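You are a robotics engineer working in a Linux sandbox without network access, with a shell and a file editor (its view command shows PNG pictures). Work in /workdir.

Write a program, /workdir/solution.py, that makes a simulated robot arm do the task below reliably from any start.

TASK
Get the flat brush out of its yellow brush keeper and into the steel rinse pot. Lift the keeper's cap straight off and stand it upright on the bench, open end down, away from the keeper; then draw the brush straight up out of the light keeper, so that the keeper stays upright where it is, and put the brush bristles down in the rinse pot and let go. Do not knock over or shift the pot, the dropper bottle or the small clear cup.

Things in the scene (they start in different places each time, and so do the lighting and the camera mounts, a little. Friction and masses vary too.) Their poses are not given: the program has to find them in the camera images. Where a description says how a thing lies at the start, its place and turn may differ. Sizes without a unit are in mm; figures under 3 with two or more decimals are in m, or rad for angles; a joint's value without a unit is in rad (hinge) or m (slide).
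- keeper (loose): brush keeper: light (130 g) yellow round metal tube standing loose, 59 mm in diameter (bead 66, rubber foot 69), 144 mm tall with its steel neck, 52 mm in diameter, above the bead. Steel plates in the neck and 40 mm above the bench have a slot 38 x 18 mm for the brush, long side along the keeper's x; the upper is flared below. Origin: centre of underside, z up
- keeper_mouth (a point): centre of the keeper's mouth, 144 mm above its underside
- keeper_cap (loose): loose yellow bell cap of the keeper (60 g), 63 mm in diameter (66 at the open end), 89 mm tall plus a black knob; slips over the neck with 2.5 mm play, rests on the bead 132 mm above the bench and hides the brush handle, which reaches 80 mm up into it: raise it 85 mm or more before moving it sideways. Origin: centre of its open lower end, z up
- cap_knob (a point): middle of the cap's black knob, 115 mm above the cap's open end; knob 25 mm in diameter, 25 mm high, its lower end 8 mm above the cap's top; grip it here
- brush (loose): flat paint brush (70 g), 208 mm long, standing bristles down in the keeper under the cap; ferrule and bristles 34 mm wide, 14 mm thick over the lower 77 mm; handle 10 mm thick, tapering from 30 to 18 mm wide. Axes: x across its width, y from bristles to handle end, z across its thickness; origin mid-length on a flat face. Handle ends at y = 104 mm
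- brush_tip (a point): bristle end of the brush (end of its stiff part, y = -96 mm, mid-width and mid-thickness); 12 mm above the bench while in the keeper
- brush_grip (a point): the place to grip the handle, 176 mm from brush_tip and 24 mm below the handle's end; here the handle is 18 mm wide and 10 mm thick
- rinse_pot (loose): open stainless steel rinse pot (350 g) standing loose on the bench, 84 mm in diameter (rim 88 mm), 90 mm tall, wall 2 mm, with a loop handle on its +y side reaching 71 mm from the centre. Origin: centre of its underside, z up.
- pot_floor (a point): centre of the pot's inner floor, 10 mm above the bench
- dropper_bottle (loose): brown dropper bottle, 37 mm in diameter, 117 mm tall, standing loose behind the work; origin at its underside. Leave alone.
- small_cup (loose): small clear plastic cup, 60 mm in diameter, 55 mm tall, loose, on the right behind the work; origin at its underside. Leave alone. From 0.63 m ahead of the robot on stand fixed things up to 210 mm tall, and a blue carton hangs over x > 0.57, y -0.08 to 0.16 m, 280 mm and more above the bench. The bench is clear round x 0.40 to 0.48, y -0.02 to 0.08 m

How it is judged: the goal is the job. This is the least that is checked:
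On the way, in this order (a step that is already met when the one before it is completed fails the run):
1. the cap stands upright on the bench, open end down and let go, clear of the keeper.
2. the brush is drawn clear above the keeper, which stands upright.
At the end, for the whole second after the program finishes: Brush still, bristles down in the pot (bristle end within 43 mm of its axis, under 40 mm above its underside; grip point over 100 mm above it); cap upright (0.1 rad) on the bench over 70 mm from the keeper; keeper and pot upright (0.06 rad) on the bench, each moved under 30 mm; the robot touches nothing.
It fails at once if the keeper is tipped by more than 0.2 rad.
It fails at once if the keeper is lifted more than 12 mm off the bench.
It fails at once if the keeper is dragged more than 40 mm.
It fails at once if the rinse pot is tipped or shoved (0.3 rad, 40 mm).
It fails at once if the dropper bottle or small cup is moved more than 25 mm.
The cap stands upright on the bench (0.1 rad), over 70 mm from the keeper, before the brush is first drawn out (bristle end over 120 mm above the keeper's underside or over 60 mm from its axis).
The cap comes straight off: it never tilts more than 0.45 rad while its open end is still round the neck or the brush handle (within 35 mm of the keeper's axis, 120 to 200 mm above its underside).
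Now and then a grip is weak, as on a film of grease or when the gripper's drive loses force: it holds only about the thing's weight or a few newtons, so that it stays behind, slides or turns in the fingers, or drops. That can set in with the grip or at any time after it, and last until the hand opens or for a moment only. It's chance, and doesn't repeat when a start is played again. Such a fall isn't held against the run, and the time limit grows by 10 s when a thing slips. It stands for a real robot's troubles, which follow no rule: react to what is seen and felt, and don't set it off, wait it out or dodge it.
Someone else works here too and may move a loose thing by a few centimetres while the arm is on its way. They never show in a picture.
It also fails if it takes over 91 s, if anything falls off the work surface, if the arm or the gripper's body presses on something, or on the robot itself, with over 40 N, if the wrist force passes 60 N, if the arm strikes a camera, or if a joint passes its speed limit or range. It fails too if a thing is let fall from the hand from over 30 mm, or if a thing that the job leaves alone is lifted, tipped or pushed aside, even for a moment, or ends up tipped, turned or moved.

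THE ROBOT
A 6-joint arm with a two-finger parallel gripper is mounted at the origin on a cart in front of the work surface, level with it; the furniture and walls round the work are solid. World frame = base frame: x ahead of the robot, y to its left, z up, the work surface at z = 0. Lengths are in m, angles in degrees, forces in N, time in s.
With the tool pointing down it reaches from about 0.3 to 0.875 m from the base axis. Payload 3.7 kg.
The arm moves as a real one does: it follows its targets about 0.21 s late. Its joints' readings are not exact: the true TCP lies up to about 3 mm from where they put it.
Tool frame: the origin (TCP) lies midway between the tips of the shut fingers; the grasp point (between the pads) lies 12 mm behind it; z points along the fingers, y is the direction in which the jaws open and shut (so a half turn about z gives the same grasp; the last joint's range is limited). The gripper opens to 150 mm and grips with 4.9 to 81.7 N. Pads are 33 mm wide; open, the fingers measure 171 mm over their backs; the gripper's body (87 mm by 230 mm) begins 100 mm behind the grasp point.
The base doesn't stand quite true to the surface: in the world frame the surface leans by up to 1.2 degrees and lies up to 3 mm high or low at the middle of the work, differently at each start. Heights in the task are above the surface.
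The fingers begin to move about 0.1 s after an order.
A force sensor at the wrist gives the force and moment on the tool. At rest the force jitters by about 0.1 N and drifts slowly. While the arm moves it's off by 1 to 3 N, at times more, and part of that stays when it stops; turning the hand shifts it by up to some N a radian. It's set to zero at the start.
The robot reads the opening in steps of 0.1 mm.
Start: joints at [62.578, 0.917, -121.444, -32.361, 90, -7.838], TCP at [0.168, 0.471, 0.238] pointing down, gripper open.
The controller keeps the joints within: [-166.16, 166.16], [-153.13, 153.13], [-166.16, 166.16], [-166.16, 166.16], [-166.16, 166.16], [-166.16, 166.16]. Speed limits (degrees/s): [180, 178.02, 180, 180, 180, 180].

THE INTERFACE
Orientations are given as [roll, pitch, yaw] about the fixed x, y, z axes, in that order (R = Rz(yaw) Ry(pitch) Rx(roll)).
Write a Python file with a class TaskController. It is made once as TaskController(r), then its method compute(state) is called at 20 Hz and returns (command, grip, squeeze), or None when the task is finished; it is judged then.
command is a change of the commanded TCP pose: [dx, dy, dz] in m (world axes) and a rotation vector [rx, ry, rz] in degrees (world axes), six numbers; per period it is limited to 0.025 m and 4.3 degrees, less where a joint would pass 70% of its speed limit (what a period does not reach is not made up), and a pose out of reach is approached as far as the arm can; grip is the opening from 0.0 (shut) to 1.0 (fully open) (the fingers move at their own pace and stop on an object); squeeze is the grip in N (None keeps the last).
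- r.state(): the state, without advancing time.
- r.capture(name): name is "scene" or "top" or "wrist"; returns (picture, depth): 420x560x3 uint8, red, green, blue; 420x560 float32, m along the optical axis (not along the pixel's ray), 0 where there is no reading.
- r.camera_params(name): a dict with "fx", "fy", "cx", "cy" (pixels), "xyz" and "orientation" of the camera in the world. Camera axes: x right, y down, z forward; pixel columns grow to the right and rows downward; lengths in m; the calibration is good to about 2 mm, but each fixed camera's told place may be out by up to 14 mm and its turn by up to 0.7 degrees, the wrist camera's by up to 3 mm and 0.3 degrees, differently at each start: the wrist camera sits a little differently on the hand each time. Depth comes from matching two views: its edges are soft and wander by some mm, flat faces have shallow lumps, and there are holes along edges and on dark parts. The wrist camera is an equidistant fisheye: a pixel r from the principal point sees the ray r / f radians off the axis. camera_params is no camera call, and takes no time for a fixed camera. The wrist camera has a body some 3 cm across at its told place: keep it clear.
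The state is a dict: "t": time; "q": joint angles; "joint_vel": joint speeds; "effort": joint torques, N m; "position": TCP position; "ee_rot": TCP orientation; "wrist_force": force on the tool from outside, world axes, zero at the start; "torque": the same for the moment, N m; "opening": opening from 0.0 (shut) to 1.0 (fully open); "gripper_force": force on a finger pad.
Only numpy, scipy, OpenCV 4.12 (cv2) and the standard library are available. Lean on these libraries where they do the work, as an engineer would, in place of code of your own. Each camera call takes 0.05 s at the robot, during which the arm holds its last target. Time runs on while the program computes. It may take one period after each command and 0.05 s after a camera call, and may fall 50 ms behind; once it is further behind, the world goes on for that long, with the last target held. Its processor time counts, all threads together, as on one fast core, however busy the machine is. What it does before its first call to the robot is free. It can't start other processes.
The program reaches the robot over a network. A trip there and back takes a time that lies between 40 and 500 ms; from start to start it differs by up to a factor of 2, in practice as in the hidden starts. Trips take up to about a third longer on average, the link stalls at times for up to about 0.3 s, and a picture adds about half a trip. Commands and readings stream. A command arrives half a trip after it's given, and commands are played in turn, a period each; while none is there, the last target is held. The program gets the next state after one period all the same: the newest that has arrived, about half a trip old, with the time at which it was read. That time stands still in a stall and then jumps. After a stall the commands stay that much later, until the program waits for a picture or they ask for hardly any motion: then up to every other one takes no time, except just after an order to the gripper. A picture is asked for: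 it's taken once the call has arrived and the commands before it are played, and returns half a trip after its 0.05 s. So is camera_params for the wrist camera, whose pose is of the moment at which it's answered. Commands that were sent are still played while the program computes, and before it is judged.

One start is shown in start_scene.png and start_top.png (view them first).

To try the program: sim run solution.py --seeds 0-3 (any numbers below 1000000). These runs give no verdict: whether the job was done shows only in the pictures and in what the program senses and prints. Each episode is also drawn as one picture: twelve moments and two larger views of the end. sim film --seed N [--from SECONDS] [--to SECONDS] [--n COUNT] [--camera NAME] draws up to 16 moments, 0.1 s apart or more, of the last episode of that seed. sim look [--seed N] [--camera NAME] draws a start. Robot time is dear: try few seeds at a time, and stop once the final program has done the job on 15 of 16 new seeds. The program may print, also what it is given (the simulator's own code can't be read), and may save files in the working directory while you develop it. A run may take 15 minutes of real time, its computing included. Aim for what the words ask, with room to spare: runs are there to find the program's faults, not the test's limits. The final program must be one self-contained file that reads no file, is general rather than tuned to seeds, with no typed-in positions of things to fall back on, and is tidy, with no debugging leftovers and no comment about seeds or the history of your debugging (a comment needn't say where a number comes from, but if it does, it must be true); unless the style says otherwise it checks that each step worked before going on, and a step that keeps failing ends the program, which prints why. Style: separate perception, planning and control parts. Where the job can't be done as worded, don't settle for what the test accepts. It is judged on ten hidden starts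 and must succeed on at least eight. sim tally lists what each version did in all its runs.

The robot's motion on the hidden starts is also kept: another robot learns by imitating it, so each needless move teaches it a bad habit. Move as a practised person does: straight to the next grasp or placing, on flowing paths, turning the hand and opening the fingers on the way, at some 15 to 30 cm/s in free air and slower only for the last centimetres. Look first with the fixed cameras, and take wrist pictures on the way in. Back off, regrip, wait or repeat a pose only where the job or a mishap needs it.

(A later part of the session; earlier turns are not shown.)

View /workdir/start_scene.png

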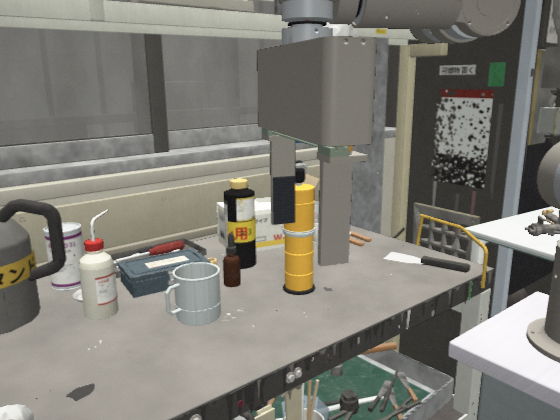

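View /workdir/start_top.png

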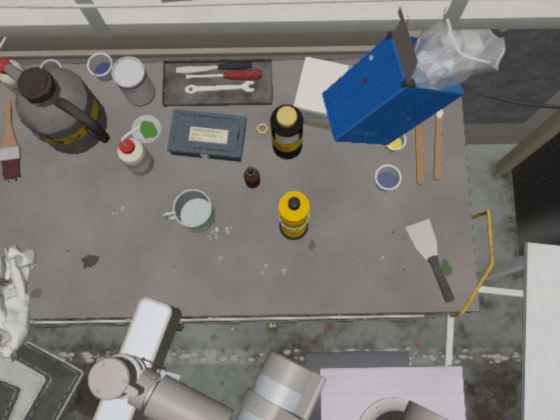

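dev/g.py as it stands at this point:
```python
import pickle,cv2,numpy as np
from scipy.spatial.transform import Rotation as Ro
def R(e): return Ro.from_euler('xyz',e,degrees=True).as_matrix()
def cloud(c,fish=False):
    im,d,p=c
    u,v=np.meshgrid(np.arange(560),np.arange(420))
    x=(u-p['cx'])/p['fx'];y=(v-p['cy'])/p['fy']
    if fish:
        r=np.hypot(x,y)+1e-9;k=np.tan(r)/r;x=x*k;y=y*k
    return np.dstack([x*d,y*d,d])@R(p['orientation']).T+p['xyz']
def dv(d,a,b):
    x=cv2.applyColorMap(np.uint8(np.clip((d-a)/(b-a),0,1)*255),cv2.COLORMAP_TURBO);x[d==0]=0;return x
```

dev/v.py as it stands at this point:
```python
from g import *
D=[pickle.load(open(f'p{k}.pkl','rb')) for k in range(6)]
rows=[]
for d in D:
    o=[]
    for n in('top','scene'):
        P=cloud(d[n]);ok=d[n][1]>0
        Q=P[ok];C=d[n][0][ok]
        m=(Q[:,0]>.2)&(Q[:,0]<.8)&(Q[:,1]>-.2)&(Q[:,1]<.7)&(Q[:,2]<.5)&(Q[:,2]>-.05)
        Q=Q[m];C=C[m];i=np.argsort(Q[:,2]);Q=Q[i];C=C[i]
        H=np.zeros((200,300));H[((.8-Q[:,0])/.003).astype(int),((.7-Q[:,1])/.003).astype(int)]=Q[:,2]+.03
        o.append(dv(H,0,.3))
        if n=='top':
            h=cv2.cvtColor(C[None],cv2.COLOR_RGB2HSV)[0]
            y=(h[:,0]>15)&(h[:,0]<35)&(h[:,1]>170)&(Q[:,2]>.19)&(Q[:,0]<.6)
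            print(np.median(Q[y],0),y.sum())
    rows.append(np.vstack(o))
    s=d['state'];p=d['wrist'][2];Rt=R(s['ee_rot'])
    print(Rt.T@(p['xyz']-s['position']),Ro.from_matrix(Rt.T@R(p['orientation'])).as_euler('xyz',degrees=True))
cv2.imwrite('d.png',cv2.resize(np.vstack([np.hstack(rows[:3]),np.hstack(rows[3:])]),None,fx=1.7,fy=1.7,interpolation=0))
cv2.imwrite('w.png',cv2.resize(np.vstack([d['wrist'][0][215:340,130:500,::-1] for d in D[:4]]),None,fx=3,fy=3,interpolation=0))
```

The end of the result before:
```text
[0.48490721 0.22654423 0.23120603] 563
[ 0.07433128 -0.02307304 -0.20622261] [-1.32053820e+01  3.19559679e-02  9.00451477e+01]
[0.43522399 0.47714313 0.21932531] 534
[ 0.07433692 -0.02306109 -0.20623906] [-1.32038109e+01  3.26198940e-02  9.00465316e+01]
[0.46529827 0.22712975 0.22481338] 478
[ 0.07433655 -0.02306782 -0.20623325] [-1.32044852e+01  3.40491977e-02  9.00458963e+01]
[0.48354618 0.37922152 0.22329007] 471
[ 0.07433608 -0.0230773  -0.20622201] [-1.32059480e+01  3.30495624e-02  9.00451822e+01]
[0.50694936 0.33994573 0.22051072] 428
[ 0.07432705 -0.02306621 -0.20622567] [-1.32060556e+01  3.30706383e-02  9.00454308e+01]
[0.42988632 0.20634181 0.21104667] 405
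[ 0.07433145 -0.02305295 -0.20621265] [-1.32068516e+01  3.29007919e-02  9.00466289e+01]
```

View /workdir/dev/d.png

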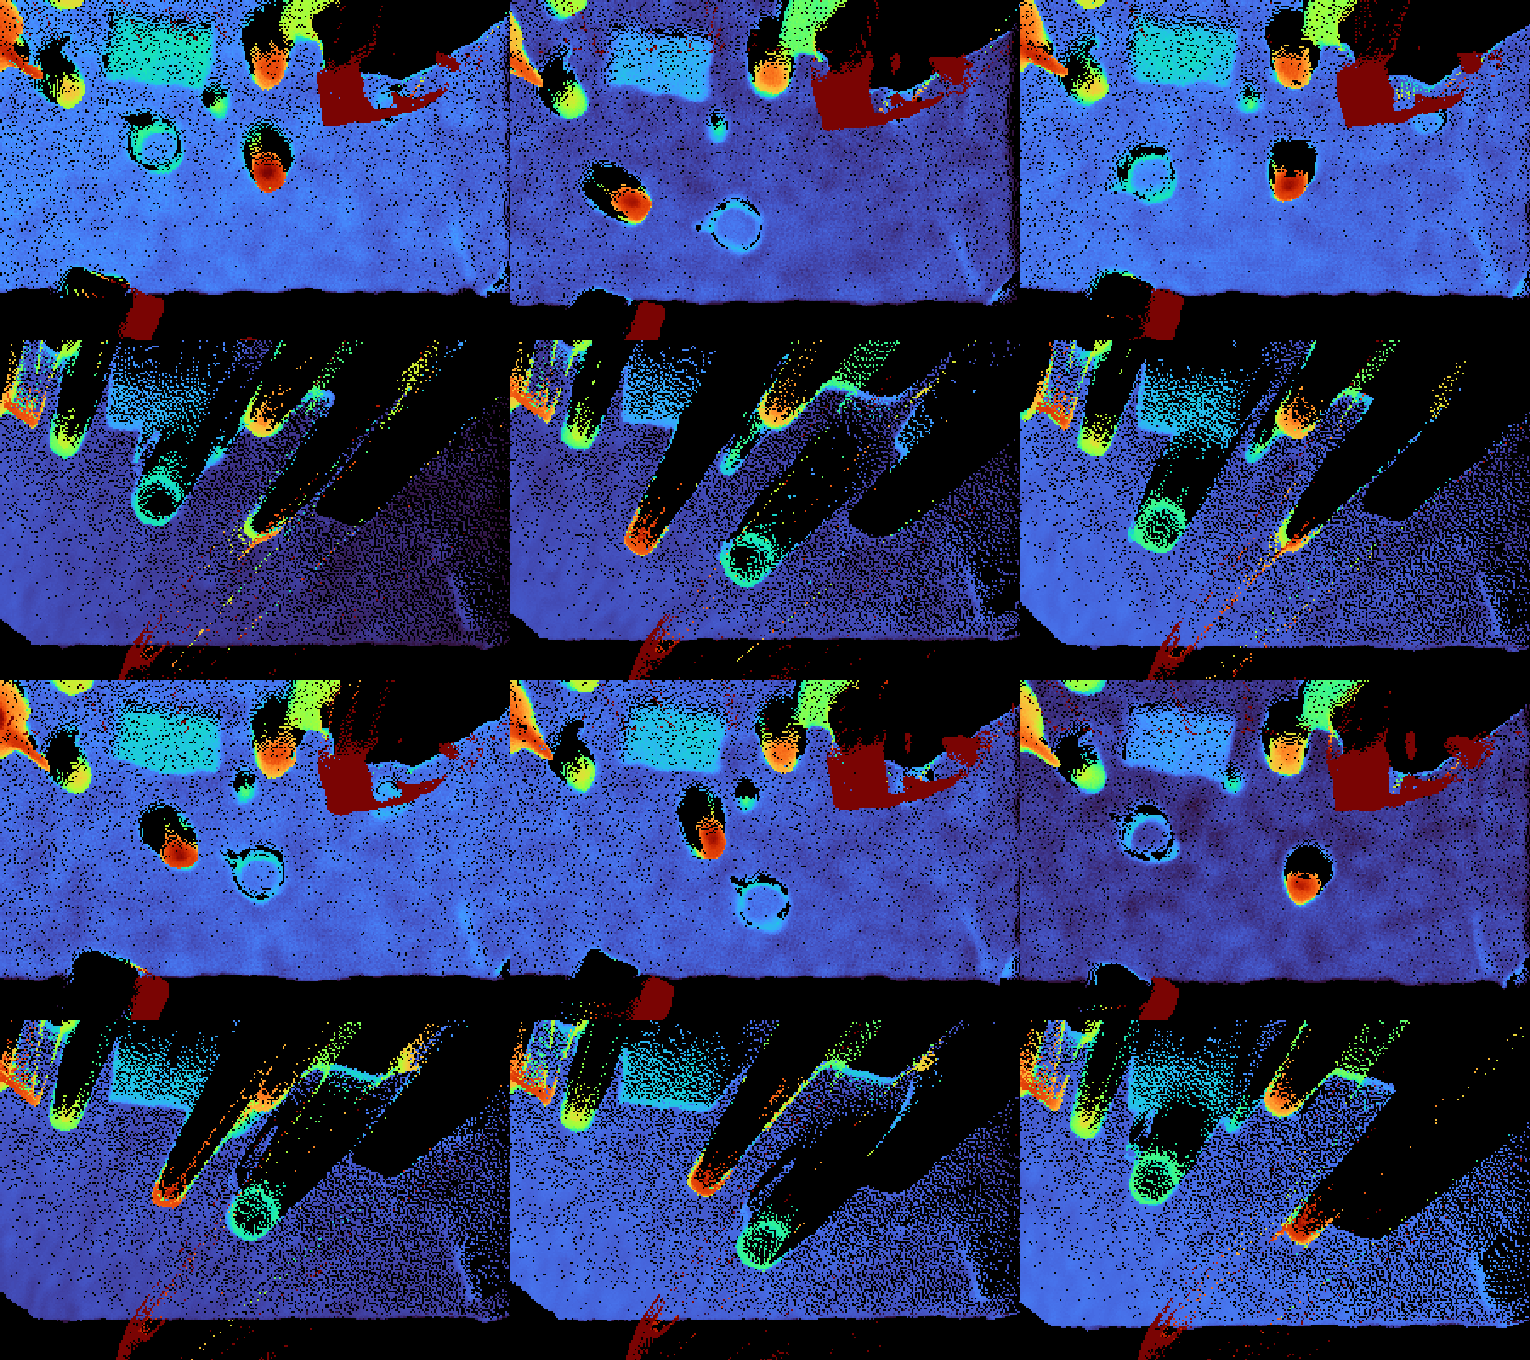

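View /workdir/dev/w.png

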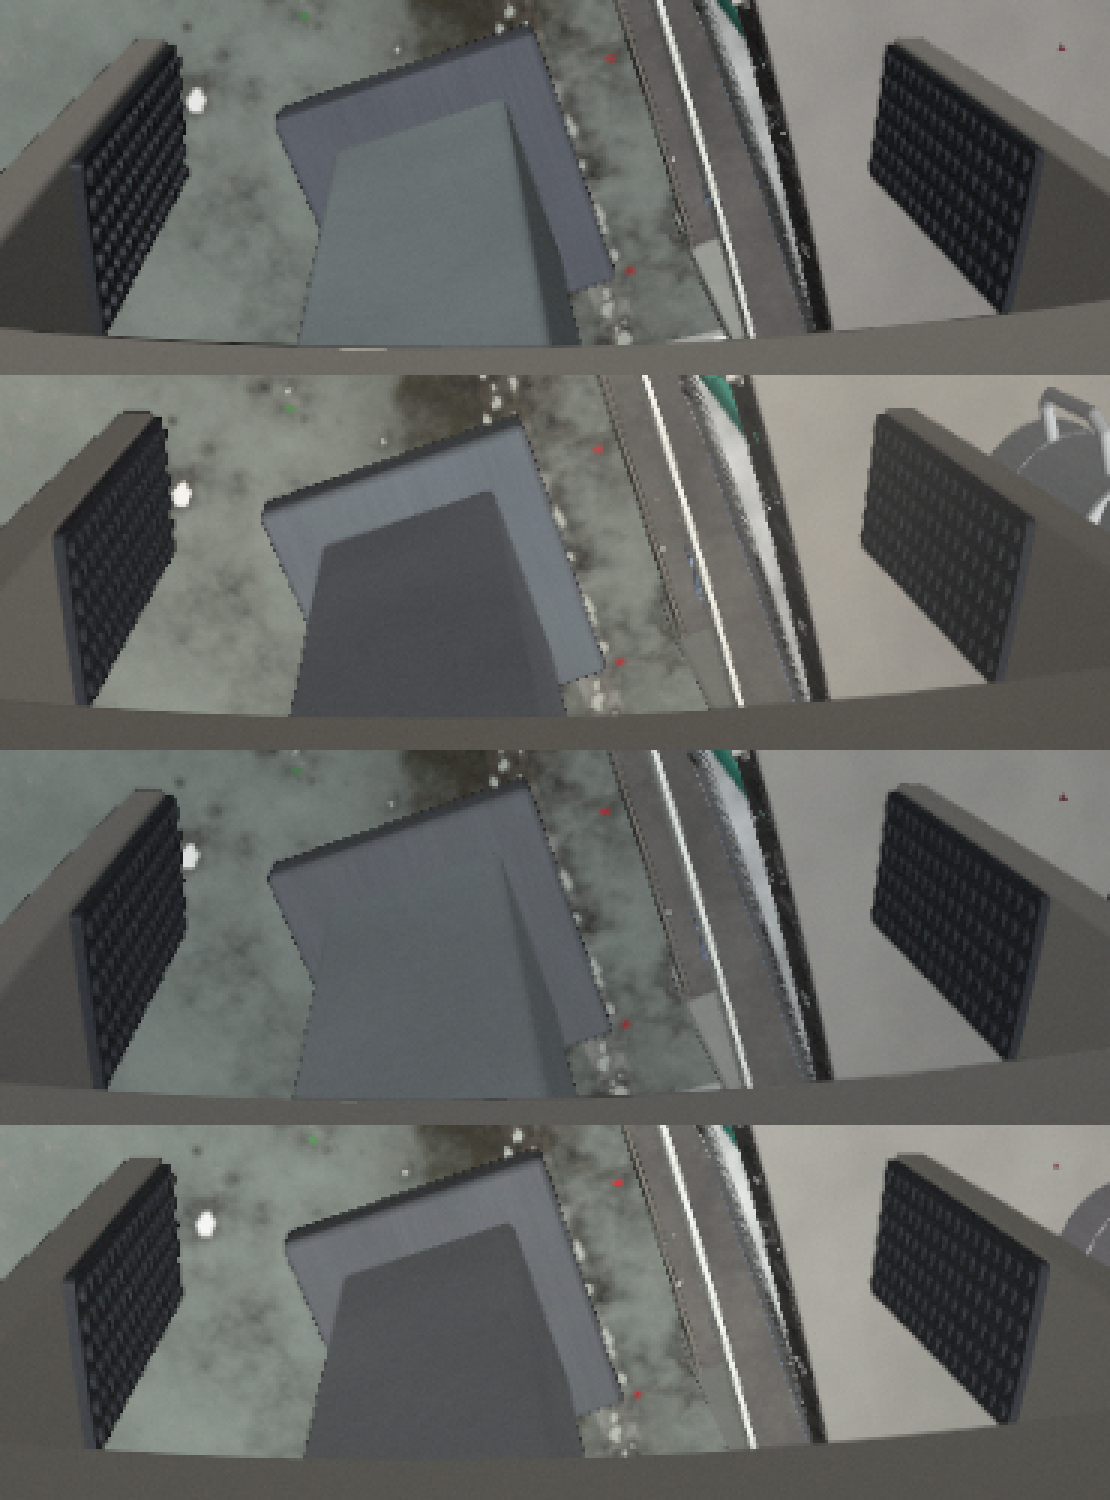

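```bash
cd /workdir; cat > dev/probe2.py <<'E'
import numpy as np, pickle, time, os, cv2
from scipy.spatial.transform import Rotation as Ro
def R(e): return Ro.from_euler('xyz',e,degrees=True).as_matrix()
def cloud(c):
    im,d,p=c
    u,v=np.meshgrid(np.arange(560),np.arange(420))
    x=(u-p['cx'])/p['fx'];y=(v-p['cy'])/p['fy']
    return np.dstack([x*d,y*d,d])@R(p['orientation']).T+p['xyz']
class TaskController:
    def __init__(s, r):
        s.r=r; s.g=s.run(); s.log=[]; s.pics=[]; s.grip=.4
        st=r.state(); s.p=st['position'].copy(); s.R=Ro.from_euler('xyz',st['ee_rot'],degrees=True)
    def snap(s,n):
        a=s.r.state(); c=s.r.capture(n); b=s.r.state(); p=s.r.camera_params(n); s.pics.append((n,c+(p,),a,b,s.r.state())); return c+(p,)
    def move(s,p,e,T,w=0):
        p0=s.p.copy();R0=s.R;rv=(Ro.from_euler('xyz',e,degrees=True)*R0.inv()).as_rotvec();n=int(T*20)
        for i in range(1,n+1):
            u=i/n;u=u*u*(3-2*u);pp=p0+(p-p0)*u;RR=Ro.from_rotvec(rv*u)*R0
            c=np.r_[pp-s.p,(RR*s.R.inv()).as_rotvec(degrees=True)];s.p=pp;s.R=RR
            yield c,s.grip,20
        for i in range(w): yield np.zeros(6),s.grip,20
    def run(s):
        s.snap('wrist')
        c=s.snap('top');P=cloud(c);h=cv2.cvtColor(c[0],cv2.COLOR_RGB2HSV)
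        y=(h[...,0]>15)&(h[...,0]<35)&(h[...,1]>170)&(P[...,2]>.19)&(P[...,0]<.6)&(c[1]>0)
        k=np.median(P[y],0)
        yield from s.move(np.r_[s.p[:2]+[.05,0],.33],[180,0,60],.8)
        yield from s.move(np.r_[k[:2],.35],[180,0,40],1.6,12); s.snap('wrist')
        yield from s.move(np.r_[k[:2],.29],[180,0,40],.5,0); s.snap('wrist')
        yield from s.move(np.r_[k[:2],.29],[180,0,40],.1,10); s.snap('wrist');s.snap('scene');s.snap('top')
        s.grip=.15
        yield from s.move(np.r_[k[:2],.29],[180,0,100],1.2,12); s.snap('wrist')
        s.grip=.6
        yield from s.move(np.r_[.4,.3,.36],[160,20,20],1.6,12); s.snap('wrist')
        yield from s.move(np.r_[.42,.35,.36],[180,-25,60],1.6,12); s.snap('wrist')
    def compute(s,st):
        o=next(s.g,None); s.log.append((st,s.p.copy(),s.R.as_quat(),s.grip))
        if o is None:
            k=0
            while os.path.exists(f'/workdir/dev/h{k}.pkl'):k+=1
            pickle.dump((s.log,s.pics),open(f'/workdir/dev/h{k}.pkl','wb'))
        return o
E
sim run dev/probe2.py --seeds 0-1; ls pics; cd dev; cat > v.py <<'E'
from g import *
np.set_printoptions(precision=4,suppress=True,linewidth=200)
log,pics=pickle.load(open('h0.pkl','rb'))
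for st,p,q,g in log[:90]: print(round(st['t'],3),p,st['position'],g,round(st['opening'],3),st['wrist_force'].round(2))
for n,c,a,b,e in pics: print(n,a['t'],b['t'],e['t'],b['position'])
W=[c for n,c,*_ in pics if n=='wrist'][1:]
l2,p2=pickle.load(open('h1.pkl','rb'));W2=[c for n,c,*_ in p2 if n=='wrist'][1:]
cv2.imwrite('d.png',np.vstack([np.hstack([W[i][0][...,::-1] for i in (0,1,3)]),np.hstack([dv(W[i][1],.2,.6) for i in (0,1,3)]),np.hstack([W2[i][0][...,::-1] for i in (0,2,4)])]))
E
python3 v.py
```

View /workdir/dev/d.png

```text
seed 0: ran (14.39 s)
  peaks (forces smoothed over 0.04 s; joint_speed as a share of its limit): {'wrist_N': 0.89, 'joint_speed': 0.5}
seed 1: ran (14.07 s)
  peaks (forces smoothed over 0.04 s; joint_speed as a share of its limit): {'wrist_N': 0.94, 'joint_speed': 0.4}
seed 0 drawn, picture: /workdir/pics/film_8_0.png
seed 1 drawn, picture: /workdir/pics/film_8_1.png
2 run
film_8_0.png
film_8_1.png
0.0 [0.168  0.4709 0.2392] [0.1675 0.4709 0.2382] 0.4 1.0 [0. 0. 0.]
0.458 [0.1696 0.4709 0.2421] [0.1675 0.4709 0.2382] 0.4 1.0 [-0.09 -0.07 -0.08]
0.5 [0.1721 0.4709 0.2466] [0.1675 0.4709 0.2382] 0.4 1.0 [0.08 0.   0.08]
0.558 [0.1753 0.4709 0.2525] [0.1675 0.4709 0.2382] 0.4 1.0 [0.01 0.1  0.08]
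0.608 [0.1791 0.4709 0.2595] [0.1675 0.471  0.2383] 0.4 0.998 [-0.03  0.03 -0.33]
0.658 [0.1833 0.4709 0.2672] [0.1676 0.4711 0.2385] 0.4 0.967 [-0.01  0.13 -0.36]
0.708 [0.1878 0.4709 0.2755] [0.168  0.471  0.2393] 0.4 0.918 [-0.32  0.06 -1.11]
0.758 [0.1925 0.4709 0.2841] [0.1691 0.4708 0.2412] 0.4 0.862 [-0.42  0.35 -1.48]
0.808 [0.1971 0.4709 0.2927] [0.171  0.4707 0.2446] 0.4 0.805 [-0.32 -0.08 -0.64]
0.858 [0.2017 0.4709 0.3009] [0.1736 0.4709 0.2495] 0.4 0.746 [-0.69  0.13 -1.12]
0.908 [0.2059 0.4709 0.3087] [0.1769 0.4711 0.2555] 0.4 0.687 [-0.38  0.69 -0.96]
0.958 [0.2097 0.4709 0.3157] [0.1806 0.4714 0.2623] 0.4 0.629 [ 0.48 -0.03 -0.92]
1.008 [0.2129 0.4709 0.3215] [0.1847 0.4716 0.2697] 0.4 0.569 [-0.52 -0.3   0.15]
1.058 [0.2153 0.4709 0.3261] [0.189  0.4717 0.2776] 0.4 0.51 [-0.95 -0.35  0.29]
1.108 [0.2169 0.4709 0.329 ] [0.1934 0.4719 0.2857] 0.4 0.452 [-0.65  0.27 -0.47]
1.158 [0.2175 0.4709 0.33  ] [0.1978 0.472  0.2938] 0.4 0.418 [-0.77 -0.46 -0.96]
1.208 [0.2181 0.4709 0.3301] [0.2021 0.4722 0.3017] 0.4 0.406 [ 0.2   0.25 -0.6 ]
1.258 [0.2199 0.471  0.3302] [0.206  0.4722 0.3089] 0.4 0.402 [0.19 0.57 0.15]
1.308 [0.2228 0.4711 0.3305] [0.2095 0.4723 0.3153] 0.4 0.401 [-0.13  0.36  1.35]
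1.35 [0.2268 0.4712 0.3309] [0.2119 0.4723 0.3198] 0.4 0.401 [ 0.19 -0.01  0.82]
1.408 [0.2317 0.4714 0.3313] [0.2144 0.4722 0.3244] 0.4 0.4 [0.6  0.15 0.57]
1.458 [0.2375 0.4716 0.3318] [0.2159 0.472  0.3268] 0.4 0.4 [0.28 0.53 0.11]
1.467 [0.2441 0.4718 0.3325] [0.2161 0.4719 0.3271] 0.4 0.4 [0.12 0.43 0.05]
1.558 [0.2514 0.472  0.3331] [0.2187 0.4713 0.3294] 0.4 0.4 [-0.55  0.06  0.12]
1.608 [0.2593 0.4723 0.3339] [0.221  0.4712 0.3303] 0.4 0.4 [-0.83  0.79 -0.48]
1.658 [0.2678 0.4725 0.3346] [0.224  0.4712 0.3309] 0.4 0.4 [-0.7   0.59 -0.28]
1.708 [0.2768 0.4728 0.3355] [0.2279 0.4714 0.3314] 0.4 0.4 [-0.87 -0.22 -0.36]
1.758 [0.2862 0.4731 0.3363] [0.2325 0.4715 0.3318] 0.4 0.4 [-1.09 -0.15 -0.09]
1.808 [0.2959 0.4734 0.3372] [0.2381 0.4718 0.3323] 0.4 0.4 [-0.86  0.65  0.48]
1.858 [0.3058 0.4738 0.3381] [0.2444 0.472  0.3328] 0.4 0.4 [-0.59  0.42  1.44]
1.908 [0.3159 0.4741 0.3391] [0.2514 0.4723 0.3334] 0.4 0.4 [-0.03  0.42  0.53]
1.958 [0.3261 0.4744 0.34  ] [0.2591 0.4726 0.3342] 0.4 0.4 [-0.37  0.12 -0.25]
2.008 [0.3362 0.4747 0.3409] [0.2674 0.4729 0.3349] 0.4 0.4 [-0.33 -0.11 -0.32]
2.058 [0.3463 0.4751 0.3419] [0.2761 0.4732 0.3357] 0.4 0.4 [-1.06  0.2   0.02]
2.108 [0.3562 0.4754 0.3428] [0.2852 0.4736 0.3366] 0.4 0.4 [-0.77  0.38 -0.26]
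2.158 [0.3659 0.4757 0.3437] [0.2947 0.4739 0.3375] 0.4 0.4 [ 0.38  0.64 -0.56]
2.208 [0.3753 0.476  0.3445] [0.3044 0.4742 0.3384] 0.4 0.4 [ 0.45  1.12 -0.52]
2.258 [0.3843 0.4763 0.3454] [0.3142 0.4746 0.3393] 0.4 0.4 [ 0.8   0.72 -0.05]
2.308 [0.3928 0.4766 0.3461] [0.3242 0.4749 0.3402] 0.4 0.4 [0.57 0.06 0.63]
2.358 [0.4007 0.4768 0.3469] [0.3342 0.4752 0.3411] 0.4 0.4 [-0.26  0.14  0.4 ]
2.4 [0.408  0.4771 0.3475] [0.3425 0.4754 0.3418] 0.4 0.4 [ 0.12 -0.62  0.94]
2.458 [0.4146 0.4773 0.3482] [0.354  0.4758 0.3428] 0.4 0.4 [-0.13 -0.08 -0.09]
2.508 [0.4204 0.4775 0.3487] [0.3636 0.476  0.3437] 0.4 0.4 [-0.28  0.8   0.46]
2.558 [0.4253 0.4776 0.3491] [0.3729 0.4763 0.3445] 0.4 0.4 [-0.    0.68 -0.81]
2.608 [0.4293 0.4777 0.3495] [0.3818 0.4765 0.3453] 0.4 0.4 [-0.18  0.24  0.91]
2.658 [0.4322 0.4778 0.3498] [0.3903 0.4768 0.346 ] 0.4 0.4 [0.21 0.07 1.05]
2.708 [0.434  0.4779 0.3499] [0.3982 0.477  0.3467] 0.4 0.4 [ 0.18 -0.93  0.34]
2.758 [0.4346 0.4779 0.35  ] [0.4056 0.4771 0.3473] 0.4 0.4 [-0.39 -0.24  1.11]
2.808 [0.4346 0.4779 0.35  ] [0.4122 0.4773 0.3478] 0.4 0.4 [-0.05 -0.14  0.64]
2.858 [0.4346 0.4779 0.35  ] [0.418  0.4774 0.3483] 0.4 0.4 [ 0.56  0.19 -0.37]
2.908 [0.4346 0.4779 0.35  ] [0.4228 0.4776 0.3487] 0.4 0.4 [-0.03 -0.23 -0.11]
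2.958 [0.4346 0.4779 0.35  ] [0.4267 0.4777 0.3491] 0.4 0.4 [-0.51 -0.26  0.09]
3.008 [0.4346 0.4779 0.35  ] [0.4295 0.4778 0.3495] 0.4 0.4 [-0.22  0.05 -0.05]
3.058 [0.4346 0.4779 0.35  ] [0.4314 0.4779 0.3497] 0.4 0.4 [ 0.05 -0.26 -0.13]
3.108 [0.4346 0.4779 0.35  ] [0.4326 0.4779 0.3499] 0.4 0.4 [ 0.02 -0.17 -0.12]
3.158 [0.4346 0.4779 0.35  ] [0.4332 0.478  0.35  ] 0.4 0.4 [ 0.02 -0.09 -0.05]
3.208 [0.4346 0.4779 0.35  ] [0.4336 0.478  0.3502] 0.4 0.4 [ 0.02 -0.05 -0.36]
3.258 [0.4346 0.4779 0.35  ] [0.4338 0.4781 0.3503] 0.4 0.4 [-0.08  0.07 -0.07]
3.308 [0.4346 0.4779 0.35  ] [0.434  0.4781 0.3504] 0.4 0.4 [-0.29  0.12 -0.08]
3.358 [0.4346 0.4779 0.35  ] [0.4341 0.4781 0.3505] 0.4 0.4 [-0.48  0.06 -0.07]
3.4 [0.4346 0.4779 0.3483] [0.4343 0.4781 0.3505] 0.4 0.4 [-0.27 -0.    0.12]
3.742 [0.4346 0.4779 0.3438] [0.4347 0.4781 0.3504] 0.4 0.4 [-0.21  0.11 -0.03]
3.792 [0.4346 0.4779 0.337 ] [0.4347 0.4781 0.3503] 0.4 0.4 [-0.22  0.15 -0.11]
3.842 [0.4346 0.4779 0.3289] [0.4347 0.478  0.3503] 0.4 0.4 [-0.27  0.06 -0.03]
3.892 [0.4346 0.4779 0.32  ] [0.4347 0.478  0.3503] 0.4 0.4 [-0.27  0.03 -0.05]
3.942 [0.4346 0.4779 0.3111] [0.4348 0.4781 0.35  ] 0.4 0.4 [-0.5  -0.08 -0.16]
3.992 [0.4346 0.4779 0.303 ] [0.4351 0.4784 0.3488] 0.4 0.4 [-0.7   0.11  0.8 ]
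4.042 [0.4346 0.4779 0.2962] [0.4353 0.4786 0.3458] 0.4 0.4 [-0.26  0.52  1.01]
4.092 [0.4346 0.4779 0.2917] [0.4353 0.4786 0.3407] 0.4 0.4 [-0.1   0.02  0.61]
4.142 [0.4346 0.4779 0.29  ] [0.4352 0.4785 0.3339] 0.4 0.4 [0.14 0.35 0.93]
4.192 [0.4346 0.4779 0.29  ] [0.435  0.4783 0.3263] 0.4 0.4 [-0.56 -0.38  0.13]
4.517 [0.4346 0.4779 0.29  ] [0.4344 0.4777 0.2923] 0.4 0.4 [ 0.03 -0.05 -0.21]
4.567 [0.4346 0.4779 0.29  ] [0.4346 0.478  0.2919] 0.4 0.4 [-0.04 -0.01 -0.07]
4.617 [0.4346 0.4779 0.29  ] [0.4348 0.4782 0.2918] 0.4 0.4 [-0.16 -0.07  0.1 ]
4.667 [0.4346 0.4779 0.29  ] [0.4349 0.4783 0.2917] 0.4 0.4 [-0.22 -0.19  0.03]
4.717 [0.4346 0.4779 0.29  ] [0.435  0.4783 0.2915] 0.4 0.4 [-0.23 -0.06  0.04]
4.767 [0.4346 0.4779 0.29  ] [0.4349 0.4782 0.2913] 0.4 0.4 [-0.22  0.05  0.05]
4.817 [0.4346 0.4779 0.29  ] [0.4349 0.4782 0.2911] 0.4 0.4 [-0.23  0.08  0.03]
4.858 [0.4346 0.4779 0.29  ] [0.4348 0.4782 0.291 ] 0.4 0.4 [-0.19  0.08  0.14]
4.917 [0.4346 0.4779 0.29  ] [0.4348 0.4781 0.2908] 0.4 0.4 [-0.22 -0.02  0.03]
4.967 [0.4346 0.4779 0.29  ] [0.4348 0.4781 0.2907] 0.4 0.4 [-0.3  -0.15  0.06]
5.017 [0.4346 0.4779 0.29  ] [0.4348 0.4781 0.2906] 0.4 0.4 [-0.29 -0.11  0.17]
5.058 [0.4346 0.4779 0.29  ] [0.4348 0.4781 0.2905] 0.15 0.4 [-0.27 -0.02  0.24]
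5.75 [0.4346 0.4779 0.29  ] [0.4347 0.4781 0.2903] 0.15 0.4 [-0.22  0.04  0.15]
5.8 [0.4346 0.4779 0.29  ] [0.4347 0.4781 0.2903] 0.15 0.4 [-0.26 -0.02  0.22]
5.85 [0.4346 0.4779 0.29  ] [0.4347 0.4781 0.2903] 0.15 0.4 [-0.26 -0.    0.19]
5.9 [0.4346 0.4779 0.29  ] [0.4347 0.4781 0.2903] 0.15 0.395 [-0.27 -0.02  0.2 ]
5.95 [0.4346 0.4779 0.29  ] [0.4347 0.4781 0.2903] 0.15 0.36 [-0.46  0.03  0.02]
6.0 [0.4346 0.4779 0.29  ] [0.4347 0.4781 0.2903] 0.15 0.309 [-0.69 -0.39  0.31]
6.05 [0.4346 0.4779 0.29  ] [0.4347 0.4781 0.2903] 0.15 0.253 [-0.04 -0.32  0.42]
wrist 0.0 0.1333 0.225 [0.1675 0.4709 0.2382]
top 0.225 0.4083 0.4083 [0.1675 0.4709 0.2382]
wrist 3.4 3.6083 3.6917 [0.4345 0.4781 0.3504]
wrist 4.1917 4.375 4.4667 [0.4341 0.4775 0.2996]
wrist 5.0583 5.2583 5.3417 [0.4347 0.4781 0.2904]
scene 5.3417 5.525 5.525 [0.4347 0.4781 0.2903]
top 5.525 5.7 5.7 [0.4347 0.4781 0.2903]
wrist 7.5 7.6917 7.775 [0.4348 0.478  0.2902]
wrist 9.975 10.175 10.2583 [0.4    0.3002 0.3603]
wrist 12.4583 12.6417 12.725 [0.42   0.3502 0.3607]
```

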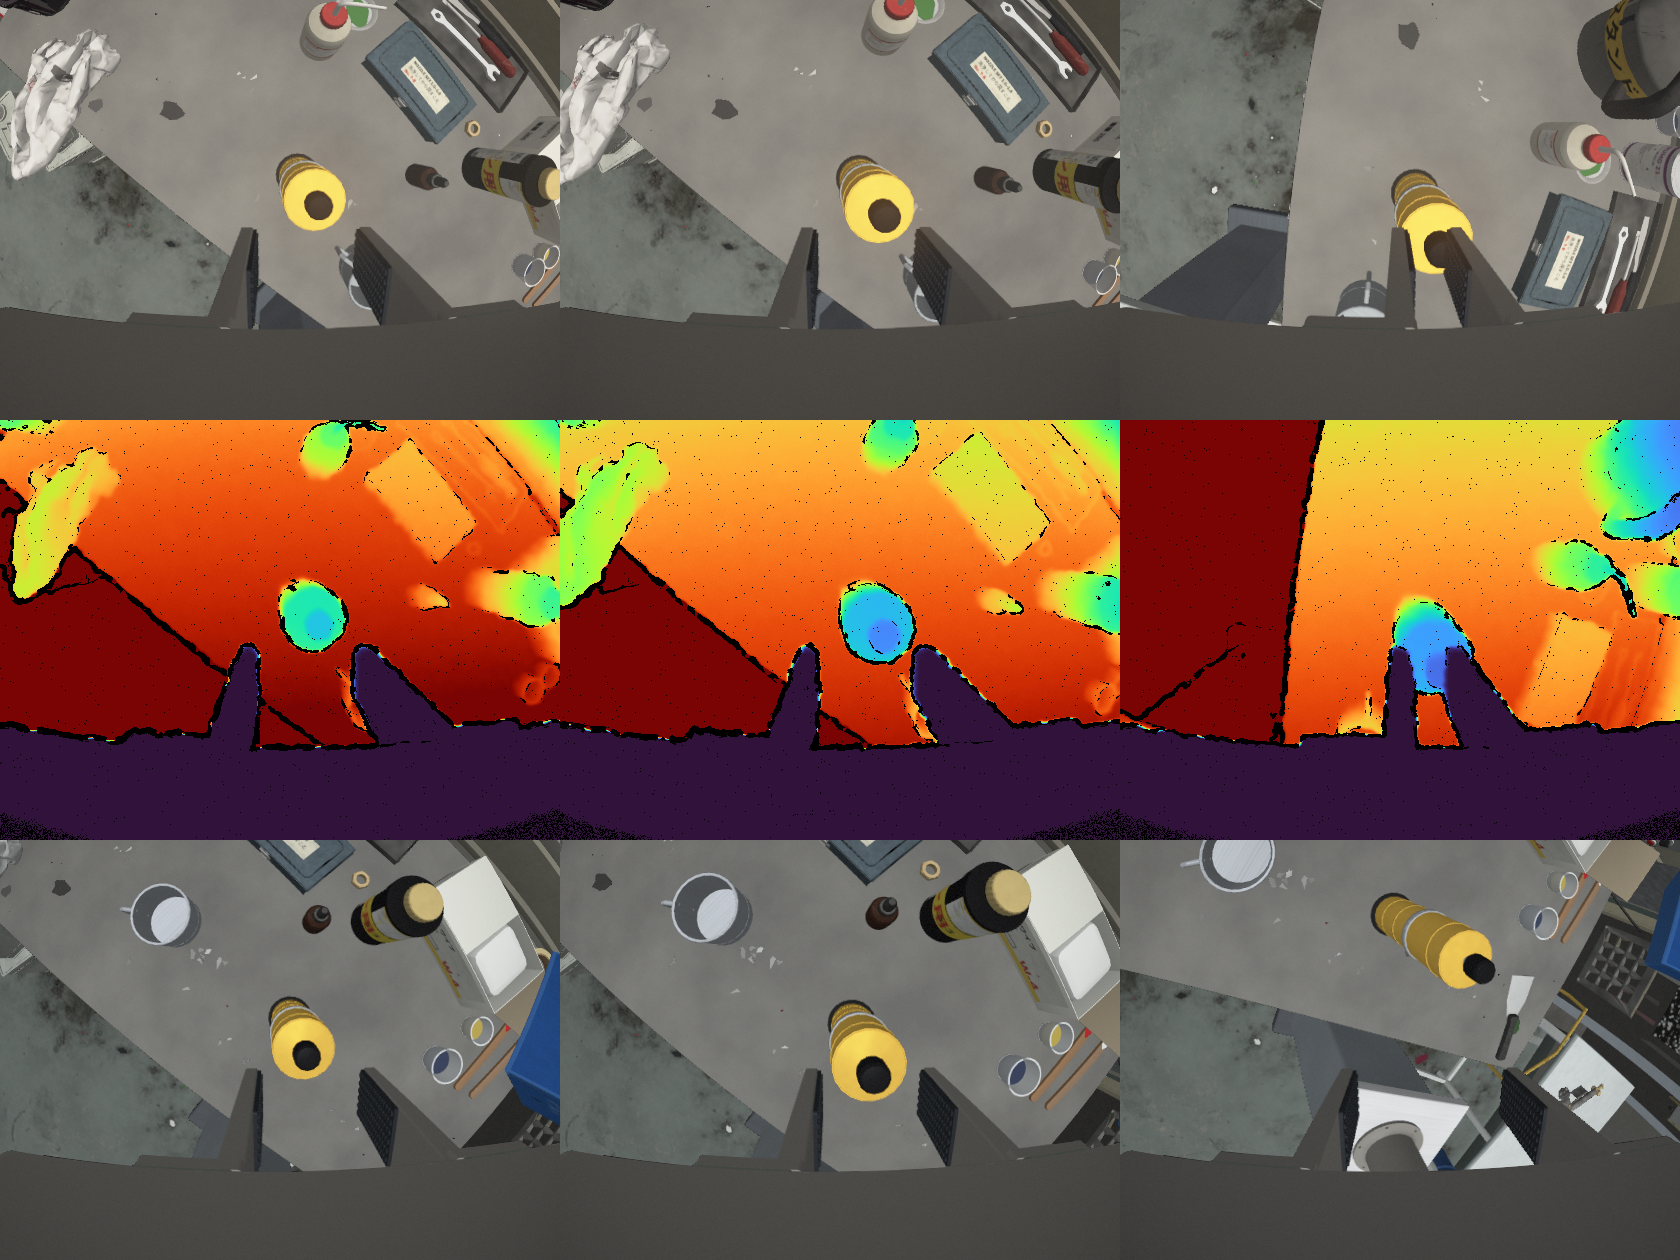

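```bash
cd /workdir/dev; cat > kin.py <<'E'
from g import *
from scipy.optimize import least_squares
np.set_printoptions(precision=4,suppress=True,linewidth=200)
S=[l[0] for k in (0,1) for l in pickle.load(open(f'h{k}.pkl','rb'))[0]][::3]
q=np.radians([s['q'] for s in S]);P=np.array([s['position'] for s in S]);RR=Ro.from_euler('xyz',[s['ee_rot'] for s in S],degrees=True)
print(np.degrees(q.min(0)),np.degrees(q.max(0)))
import itertools
def rot(a,t): return Ro.from_rotvec(np.outer(t,np.eye(3)['xyz'.index(a)]))
for s2,s5,a5,s6 in itertools.product((1,-1),(1,-1),'zx',(1,-1)):
    R1=rot('z',q[:,0]);R2=R1*rot('y',s2*q[:,1]);R3=R2*rot('y',-s2*q[:,2]);R4=R3*rot('y',s2*q[:,3]);R5=R4*rot(a5,s5*q[:,4]);
    for a6 in 'xyz':
        R6=R5*rot(a6,s6*q[:,5]);E=R6.inv()*RR;m=E.mean();e=(E*m.inv()).magnitude().max()
        if e<.02:
            print(s2,s5,a5,s6,a6,e,m.as_matrix().round(3))
            I=np.broadcast_to(np.eye(3),(len(q),3,3))
            cols=[I[:,:,2],R1.as_matrix()[:,:,1],R2.as_matrix()[:,:,2],R2.as_matrix()[:,:,0],R3.as_matrix()[:,:,2],R3.as_matrix()[:,:,0],R4.as_matrix()[:,:,2],R4.as_matrix()[:,:,0],RR.as_matrix()[:,:,2],R1.as_matrix()[:,:,0]]
            A=np.stack(cols,-1).reshape(-1,len(cols));x=np.linalg.lstsq(A,P.ravel(),rcond=None)[0];print(x,np.abs(A@x-P.ravel()).max())
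E
python3 kin.py
cat > v.py <<'E'
from g import *
D=[pickle.load(open(f'p{k}.pkl','rb')) for k in range(6)]
rows=[]
for d in D[:4]:
    s=d['state'];im,dep,p=d['wrist'];Rt=R(s['ee_rot']);t=Rt.T@(p['xyz']-s['position']);Rm=Rt.T@R(p['orientation'])
    def proj(X):
        c=(X-t)@Rm;r=np.hypot(c[...,0],c[...,1]);th=np.arctan2(r,c[...,2]);return np.stack([p['cx']+p['fx']*th*c[...,0]/r,p['cy']+p['fy']*th*c[...,1]/r],-1)
    o=[]
    for y in(-.075,.075):
        x,z=np.meshgrid(np.arange(-.03,.03,.0002),np.arange(-.08,.015,.0002))
        uv=proj(np.dstack([x,x*0+y,z])).astype('f4');w=cv2.remap(cv2.convertScaleAbs(im,alpha=1.8),uv,None,1)
        cv2.rectangle(w,(67,100),(232,400),(255,0,0));o.append(w)
    rows.append(np.hstack(o))
    print(p['cx'],p['cy'])
cv2.imwrite('d.png',np.vstack([np.hstack(rows[:2]),np.hstack(rows[2:])])[...,::-1])
E
python3 v.py
```

View /workdir/dev/d.png

```text
[  18.5664   -7.5253 -125.1422  -48.7137   75.7568  -81.4321] [ 62.5794  16.8504 -74.723   27.0068 103.7543  16.0034]
1 1 z -1 y 1.0220686874352607e-15 [[-0. -1. -0.]
 [ 0.  0. -1.]
 [ 1. -0.  0.]]
[ 0.2746  0.0682  0.4156  0.      0.3268 -0.      0.2126 -0.      0.2768  0.    ] 6.661338147750939e-16
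271.64120601122363 209.7376114803388
271.64120601122363 209.7376114803388
271.64120601122363 209.7376114803388
271.64120601122363 209.7376114803388
```

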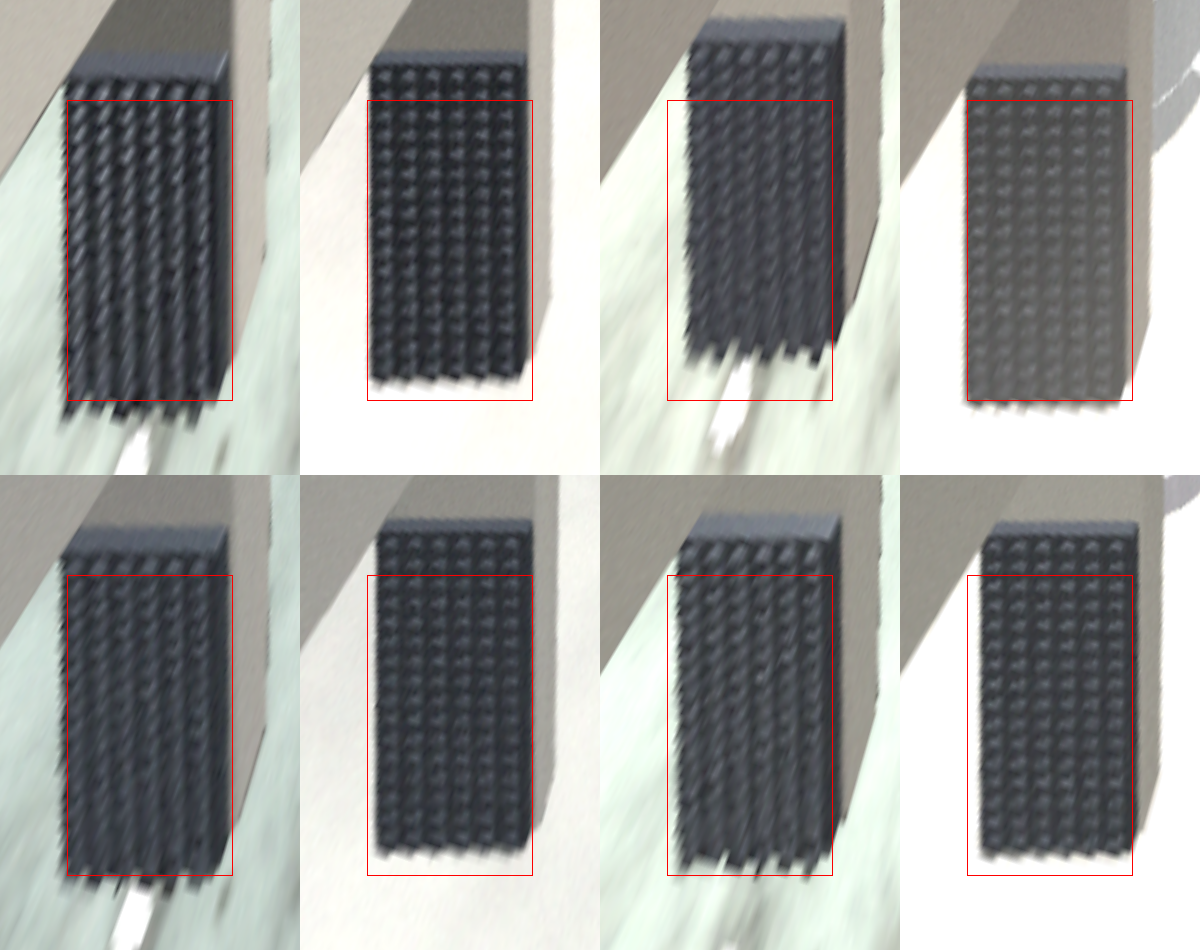

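```bash
cd /workdir/dev; cat > v.py <<'E'
from g import *
from scipy.optimize import minimize
from scipy.ndimage import map_coordinates
np.set_printoptions(precision=4,suppress=True,linewidth=200)
D=[pickle.load(open(f'p{k}.pkl','rb')) for k in range(6)]
s=D[0]['state'];p=D[0]['wrist'][2];Rt=R(s['ee_rot']);t=Rt.T@(p['xyz']-s['position']);Rm=Rt.T@R(p['orientation'])
def proj(X):
    c=(X-t)@Rm;r=np.hypot(c[...,0],c[...,1]);th=np.arctan2(r,c[...,2]);return np.stack([p['cx']+p['fx']*th*c[...,0]/r,p['cy']+p['fy']*th*c[...,1]/r],-1)
G=[cv2.GaussianBlur(np.log(d['wrist'][0].astype('f4').mean(2)+10),(0,0),.7) for d in D]
def model(w,th,z0,z1,y0=.075):
    u=np.linspace(.1,.9,20)[:,None];X=[];N=[]
    for sg in(-1,1):
        y=sg*y0;yb=sg*(y0+th);c=proj(np.array([0,y,(z0+z1)/2]))
        for a,b in(((-w,y,z0),(w,y,z0)),((-w,y,z0),(-w,y,z1)),((w,yb,z0),(w,yb,z1)),((-w,yb,z1),(w,yb,z1))):
            x=np.array(a)*(1-u)+np.array(b)*u;uv=proj(x);g=np.gradient(uv,axis=0);n=g[:,::-1]*[1,-1];n/=np.linalg.norm(n,axis=1)[:,None]
            n*=np.sign(((uv-c)*n).sum(1))[:,None];X.append(x);N.append(n)
    return np.vstack(X),np.vstack(N)
def sc(g,X,N,d,full=False):
    uv=proj(X-d);f=lambda a:map_coordinates(g,a[:,::-1].T,order=1)
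    v=np.tanh((f(uv+N)-f(uv-N))/.5)
    return v.reshape(8,-1).mean(1) if full else v.mean()
par=np.array([.0158,.0025,-.0015,-.065])
for it in range(3):
    X,N=model(*par);ds=[]
    for g in G:
        grid=np.stack(np.meshgrid(*[np.arange(-4,4.1,1)*1e-3]*3),-1).reshape(-1,3)
        d=grid[np.argmax([sc(g,X,N,d) for d in grid])]
        r=minimize(lambda d:-sc(g,X,N,d*1e-3),d*1e3,method='Nelder-Mead',options=dict(initial_simplex=d*1e3+np.vstack([np.zeros(3),np.eye(3)*.5])));ds.append(r.x*1e-3)
        if it==2:print(r.x,r.fun,sc(g,X,N,ds[-1],True))
    r=minimize(lambda a:-sum(sc(g,*model(*a*1e-3),d) for g,d in zip(G,ds)),par*1e3,method='Nelder-Mead',options=dict(initial_simplex=par*1e3+np.vstack([np.zeros(4),np.eye(4)*.5])));par=r.x*1e-3;print(r.x)
for k,dd in((0,ds[1]),(1,ds[0])):
  log,pics=pickle.load(open(f'h{k}.pkl','rb'))
  for n,c,a,b,e in pics[2:]:
    if n!='wrist':continue
    im,dep,pp=c;pp=dict(pp);Rb=R(b['ee_rot']);pp['xyz']=b['position']+Rb@(t+dd);pp['orientation']=Ro.from_matrix(Rb@Rm).as_euler('xyz',degrees=True)
    P=cloud((im,dep,pp),True);m=(dep>0)&(abs(P[...,2])<.02)&(P[...,0]>.32)&(P[...,0]<.6)
    Q=P[m];A=np.c_[Q[:,0]-.45,Q[:,1]-.3,np.ones(len(Q))];w=np.ones(len(Q),bool)
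    for th in(.008,.004,.003,.003):x=np.linalg.lstsq(A[w],Q[w,2],rcond=None)[0];w=abs(A@x-Q[:,2])<th
    h=cv2.cvtColor(im,cv2.COLOR_RGB2HSV);H=P[...,2]-x[0]*(P[...,0]-.45)-x[1]*(P[...,1]-.3)-x[2]
    y=(h[...,0]>15)&(h[...,0]<35)&(h[...,1]>110)&(H>.21)&(dep>0)&(P[...,0]<.55)
    c0=np.median(P[y],0);kn=(dep>0)&(H>.245)&(H<.27)&(np.linalg.norm(P[...,:2]-c0[:2],axis=-1)<.02)
    print(k,np.degrees(x[:2]),x[2],(A@x-Q[:,2])[w].std(),'top',np.median(H[y]),'knob',np.percentile(H[kn],[50,90]),P[kn].mean(0),np.median(h[y],0),np.median(h[kn],0),b['position'][2],a['position'][2])
E
python3 v.py
```

```text
[ 15.0498   2.5557  -2.4905 -64.2837]
[ 15.0899   2.3553  -3.2119 -64.3971]
[ 1.3097 -1.0589 -2.0529] -0.7791420817375183 [0.861  0.8674 0.6974 0.4721 0.9452 0.9073 0.8276 0.6552]
[ 0.3725  1.4538 -1.3366] -0.7222963571548462 [0.826  0.8751 0.8499 0.4309 0.8683 0.8824 0.5617 0.4841]
[ 0.7383 -1.3671 -0.9892] -0.7688577175140381 [0.809  0.8856 0.7979 0.3901 0.9307 0.9358 0.8433 0.5584]
[-0.891  -0.5789 -0.4773] -0.7859078645706177 [0.8331 0.8828 0.7942 0.4814 0.9364 0.938  0.8142 0.6071]
[-2.8994 -1.2979 -2.9217] -0.8099431991577148 [0.8908 0.8308 0.7655 0.5849 0.9383 0.9251 0.7709 0.7732]
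[-1.5898 -0.6841 -4.1114] -0.769555926322937 [0.8138 0.8796 0.7322 0.5454 0.9104 0.9199 0.6892 0.6661]
[ 15.1997   2.0723  -3.5311 -64.8369]
0 [-1.0636 -0.281 ] 0.0008465293238458758 0.0011017845239493134 top 0.22292149014304657 knob [0.257  0.2583] [0.4538 0.468  0.2556] [ 25. 147. 250.] [14. 92. 82.] 0.35037644328399575 0.35049049136662547
0 [-1.1432 -0.3737] -0.011028601653278083 0.0010572544818323534 top 0.22293841920439383 knob [0.2572 0.2584] [0.4525 0.4684 0.2436] [ 25. 149. 250.] [ 15. 100.  82.] 0.2996417759533955 0.3262619233434293
0 [-1.0509 -0.2733] 0.0007520119489044727 0.0010227826900139933 top 0.22284813235405482 knob [0.2573 0.2586] [0.4532 0.4689 0.256 ] [ 25. 149. 250.] [ 15. 103.  81.] 0.2903996800463136 0.29052620626227543
0 [-0.9871 -0.3281] 0.0008717298387622293 0.0010239364758134048 top 0.22324689840450485 knob [0.2572 0.2605] [0.4464 0.4701 0.2563] [ 26. 147. 252.] [14. 93. 67.] 0.29016277954982234 0.29030316752794544
0 [-1.2126 -0.1985] 0.00047210374065846227 0.0012879738716480192 top 0.22286444303073427 knob [0.2574 0.2589] [0.4526 0.4663 0.2562] [ 24. 154. 248.] [13. 74. 53.] 0.3602937846001657 0.3602355899415641
0 [-0.9485 -0.3507] 0.00039303810946362226 0.0011448506517289898 top 0.22261434200620234 knob [0.2568 0.2585] [0.4493 0.4609 0.2546] [ 25. 149. 249.] [15. 85. 75.] 0.3606980564537878 0.36077174653641186
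1 [-0.2575  0.5924] 0.0022396783722003245 0.0011017292301696074 top 0.22362475099216356 knob [0.258  0.2595] [0.4722 0.225  0.2581] [ 22. 162. 231.] [120.  22.  32.] 0.35074255471687305 0.3507900526216497
1 [-0.4446  0.5272] -0.011356067978715046 0.0010520349386183602 top 0.22367753050843273 knob [0.2581 0.2595] [0.4704 0.2263 0.2443] [ 22. 162. 231.] [120.  21.  31.] 0.29853221518941675 0.3290632618771994
1 [-0.2564  0.5855] 0.002354871388489643 0.0010261219308027798 top 0.22352555912785566 knob [0.2579 0.2594] [0.472  0.2267 0.258 ] [ 22. 162. 231.] [120.  23.  31.] 0.2907815731458105 0.29089883006776424
1 [-0.2779  0.3808] 0.0021866854272572615 0.001031671950048806 top 0.22375886185121996 knob [0.2585 0.2599] [0.4703 0.2272 0.2589] [ 23. 159. 240.] [120.  21.  33.] 0.29069872099228994 0.2906113436602322
1 [-0.3722  0.6682] 0.0020644269411680717 0.0012981329202510147 top 0.2234685229270123 knob [0.2564 0.2594] [0.4721 0.231  0.256 ] [ 22. 162. 231.] [120.  26.  27.] 0.36074415312220276 0.36068080671826575
1 [-0.1396  0.452 ] 0.0019589360340758026 0.0011313693229874286 top 0.22333831829828923 knob [0.251  0.2625] [0.4782 0.2478 0.255 ] [ 22. 163. 228.] [ 22. 164. 229.] 0.3610844352538162 0.3611799972012185
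```

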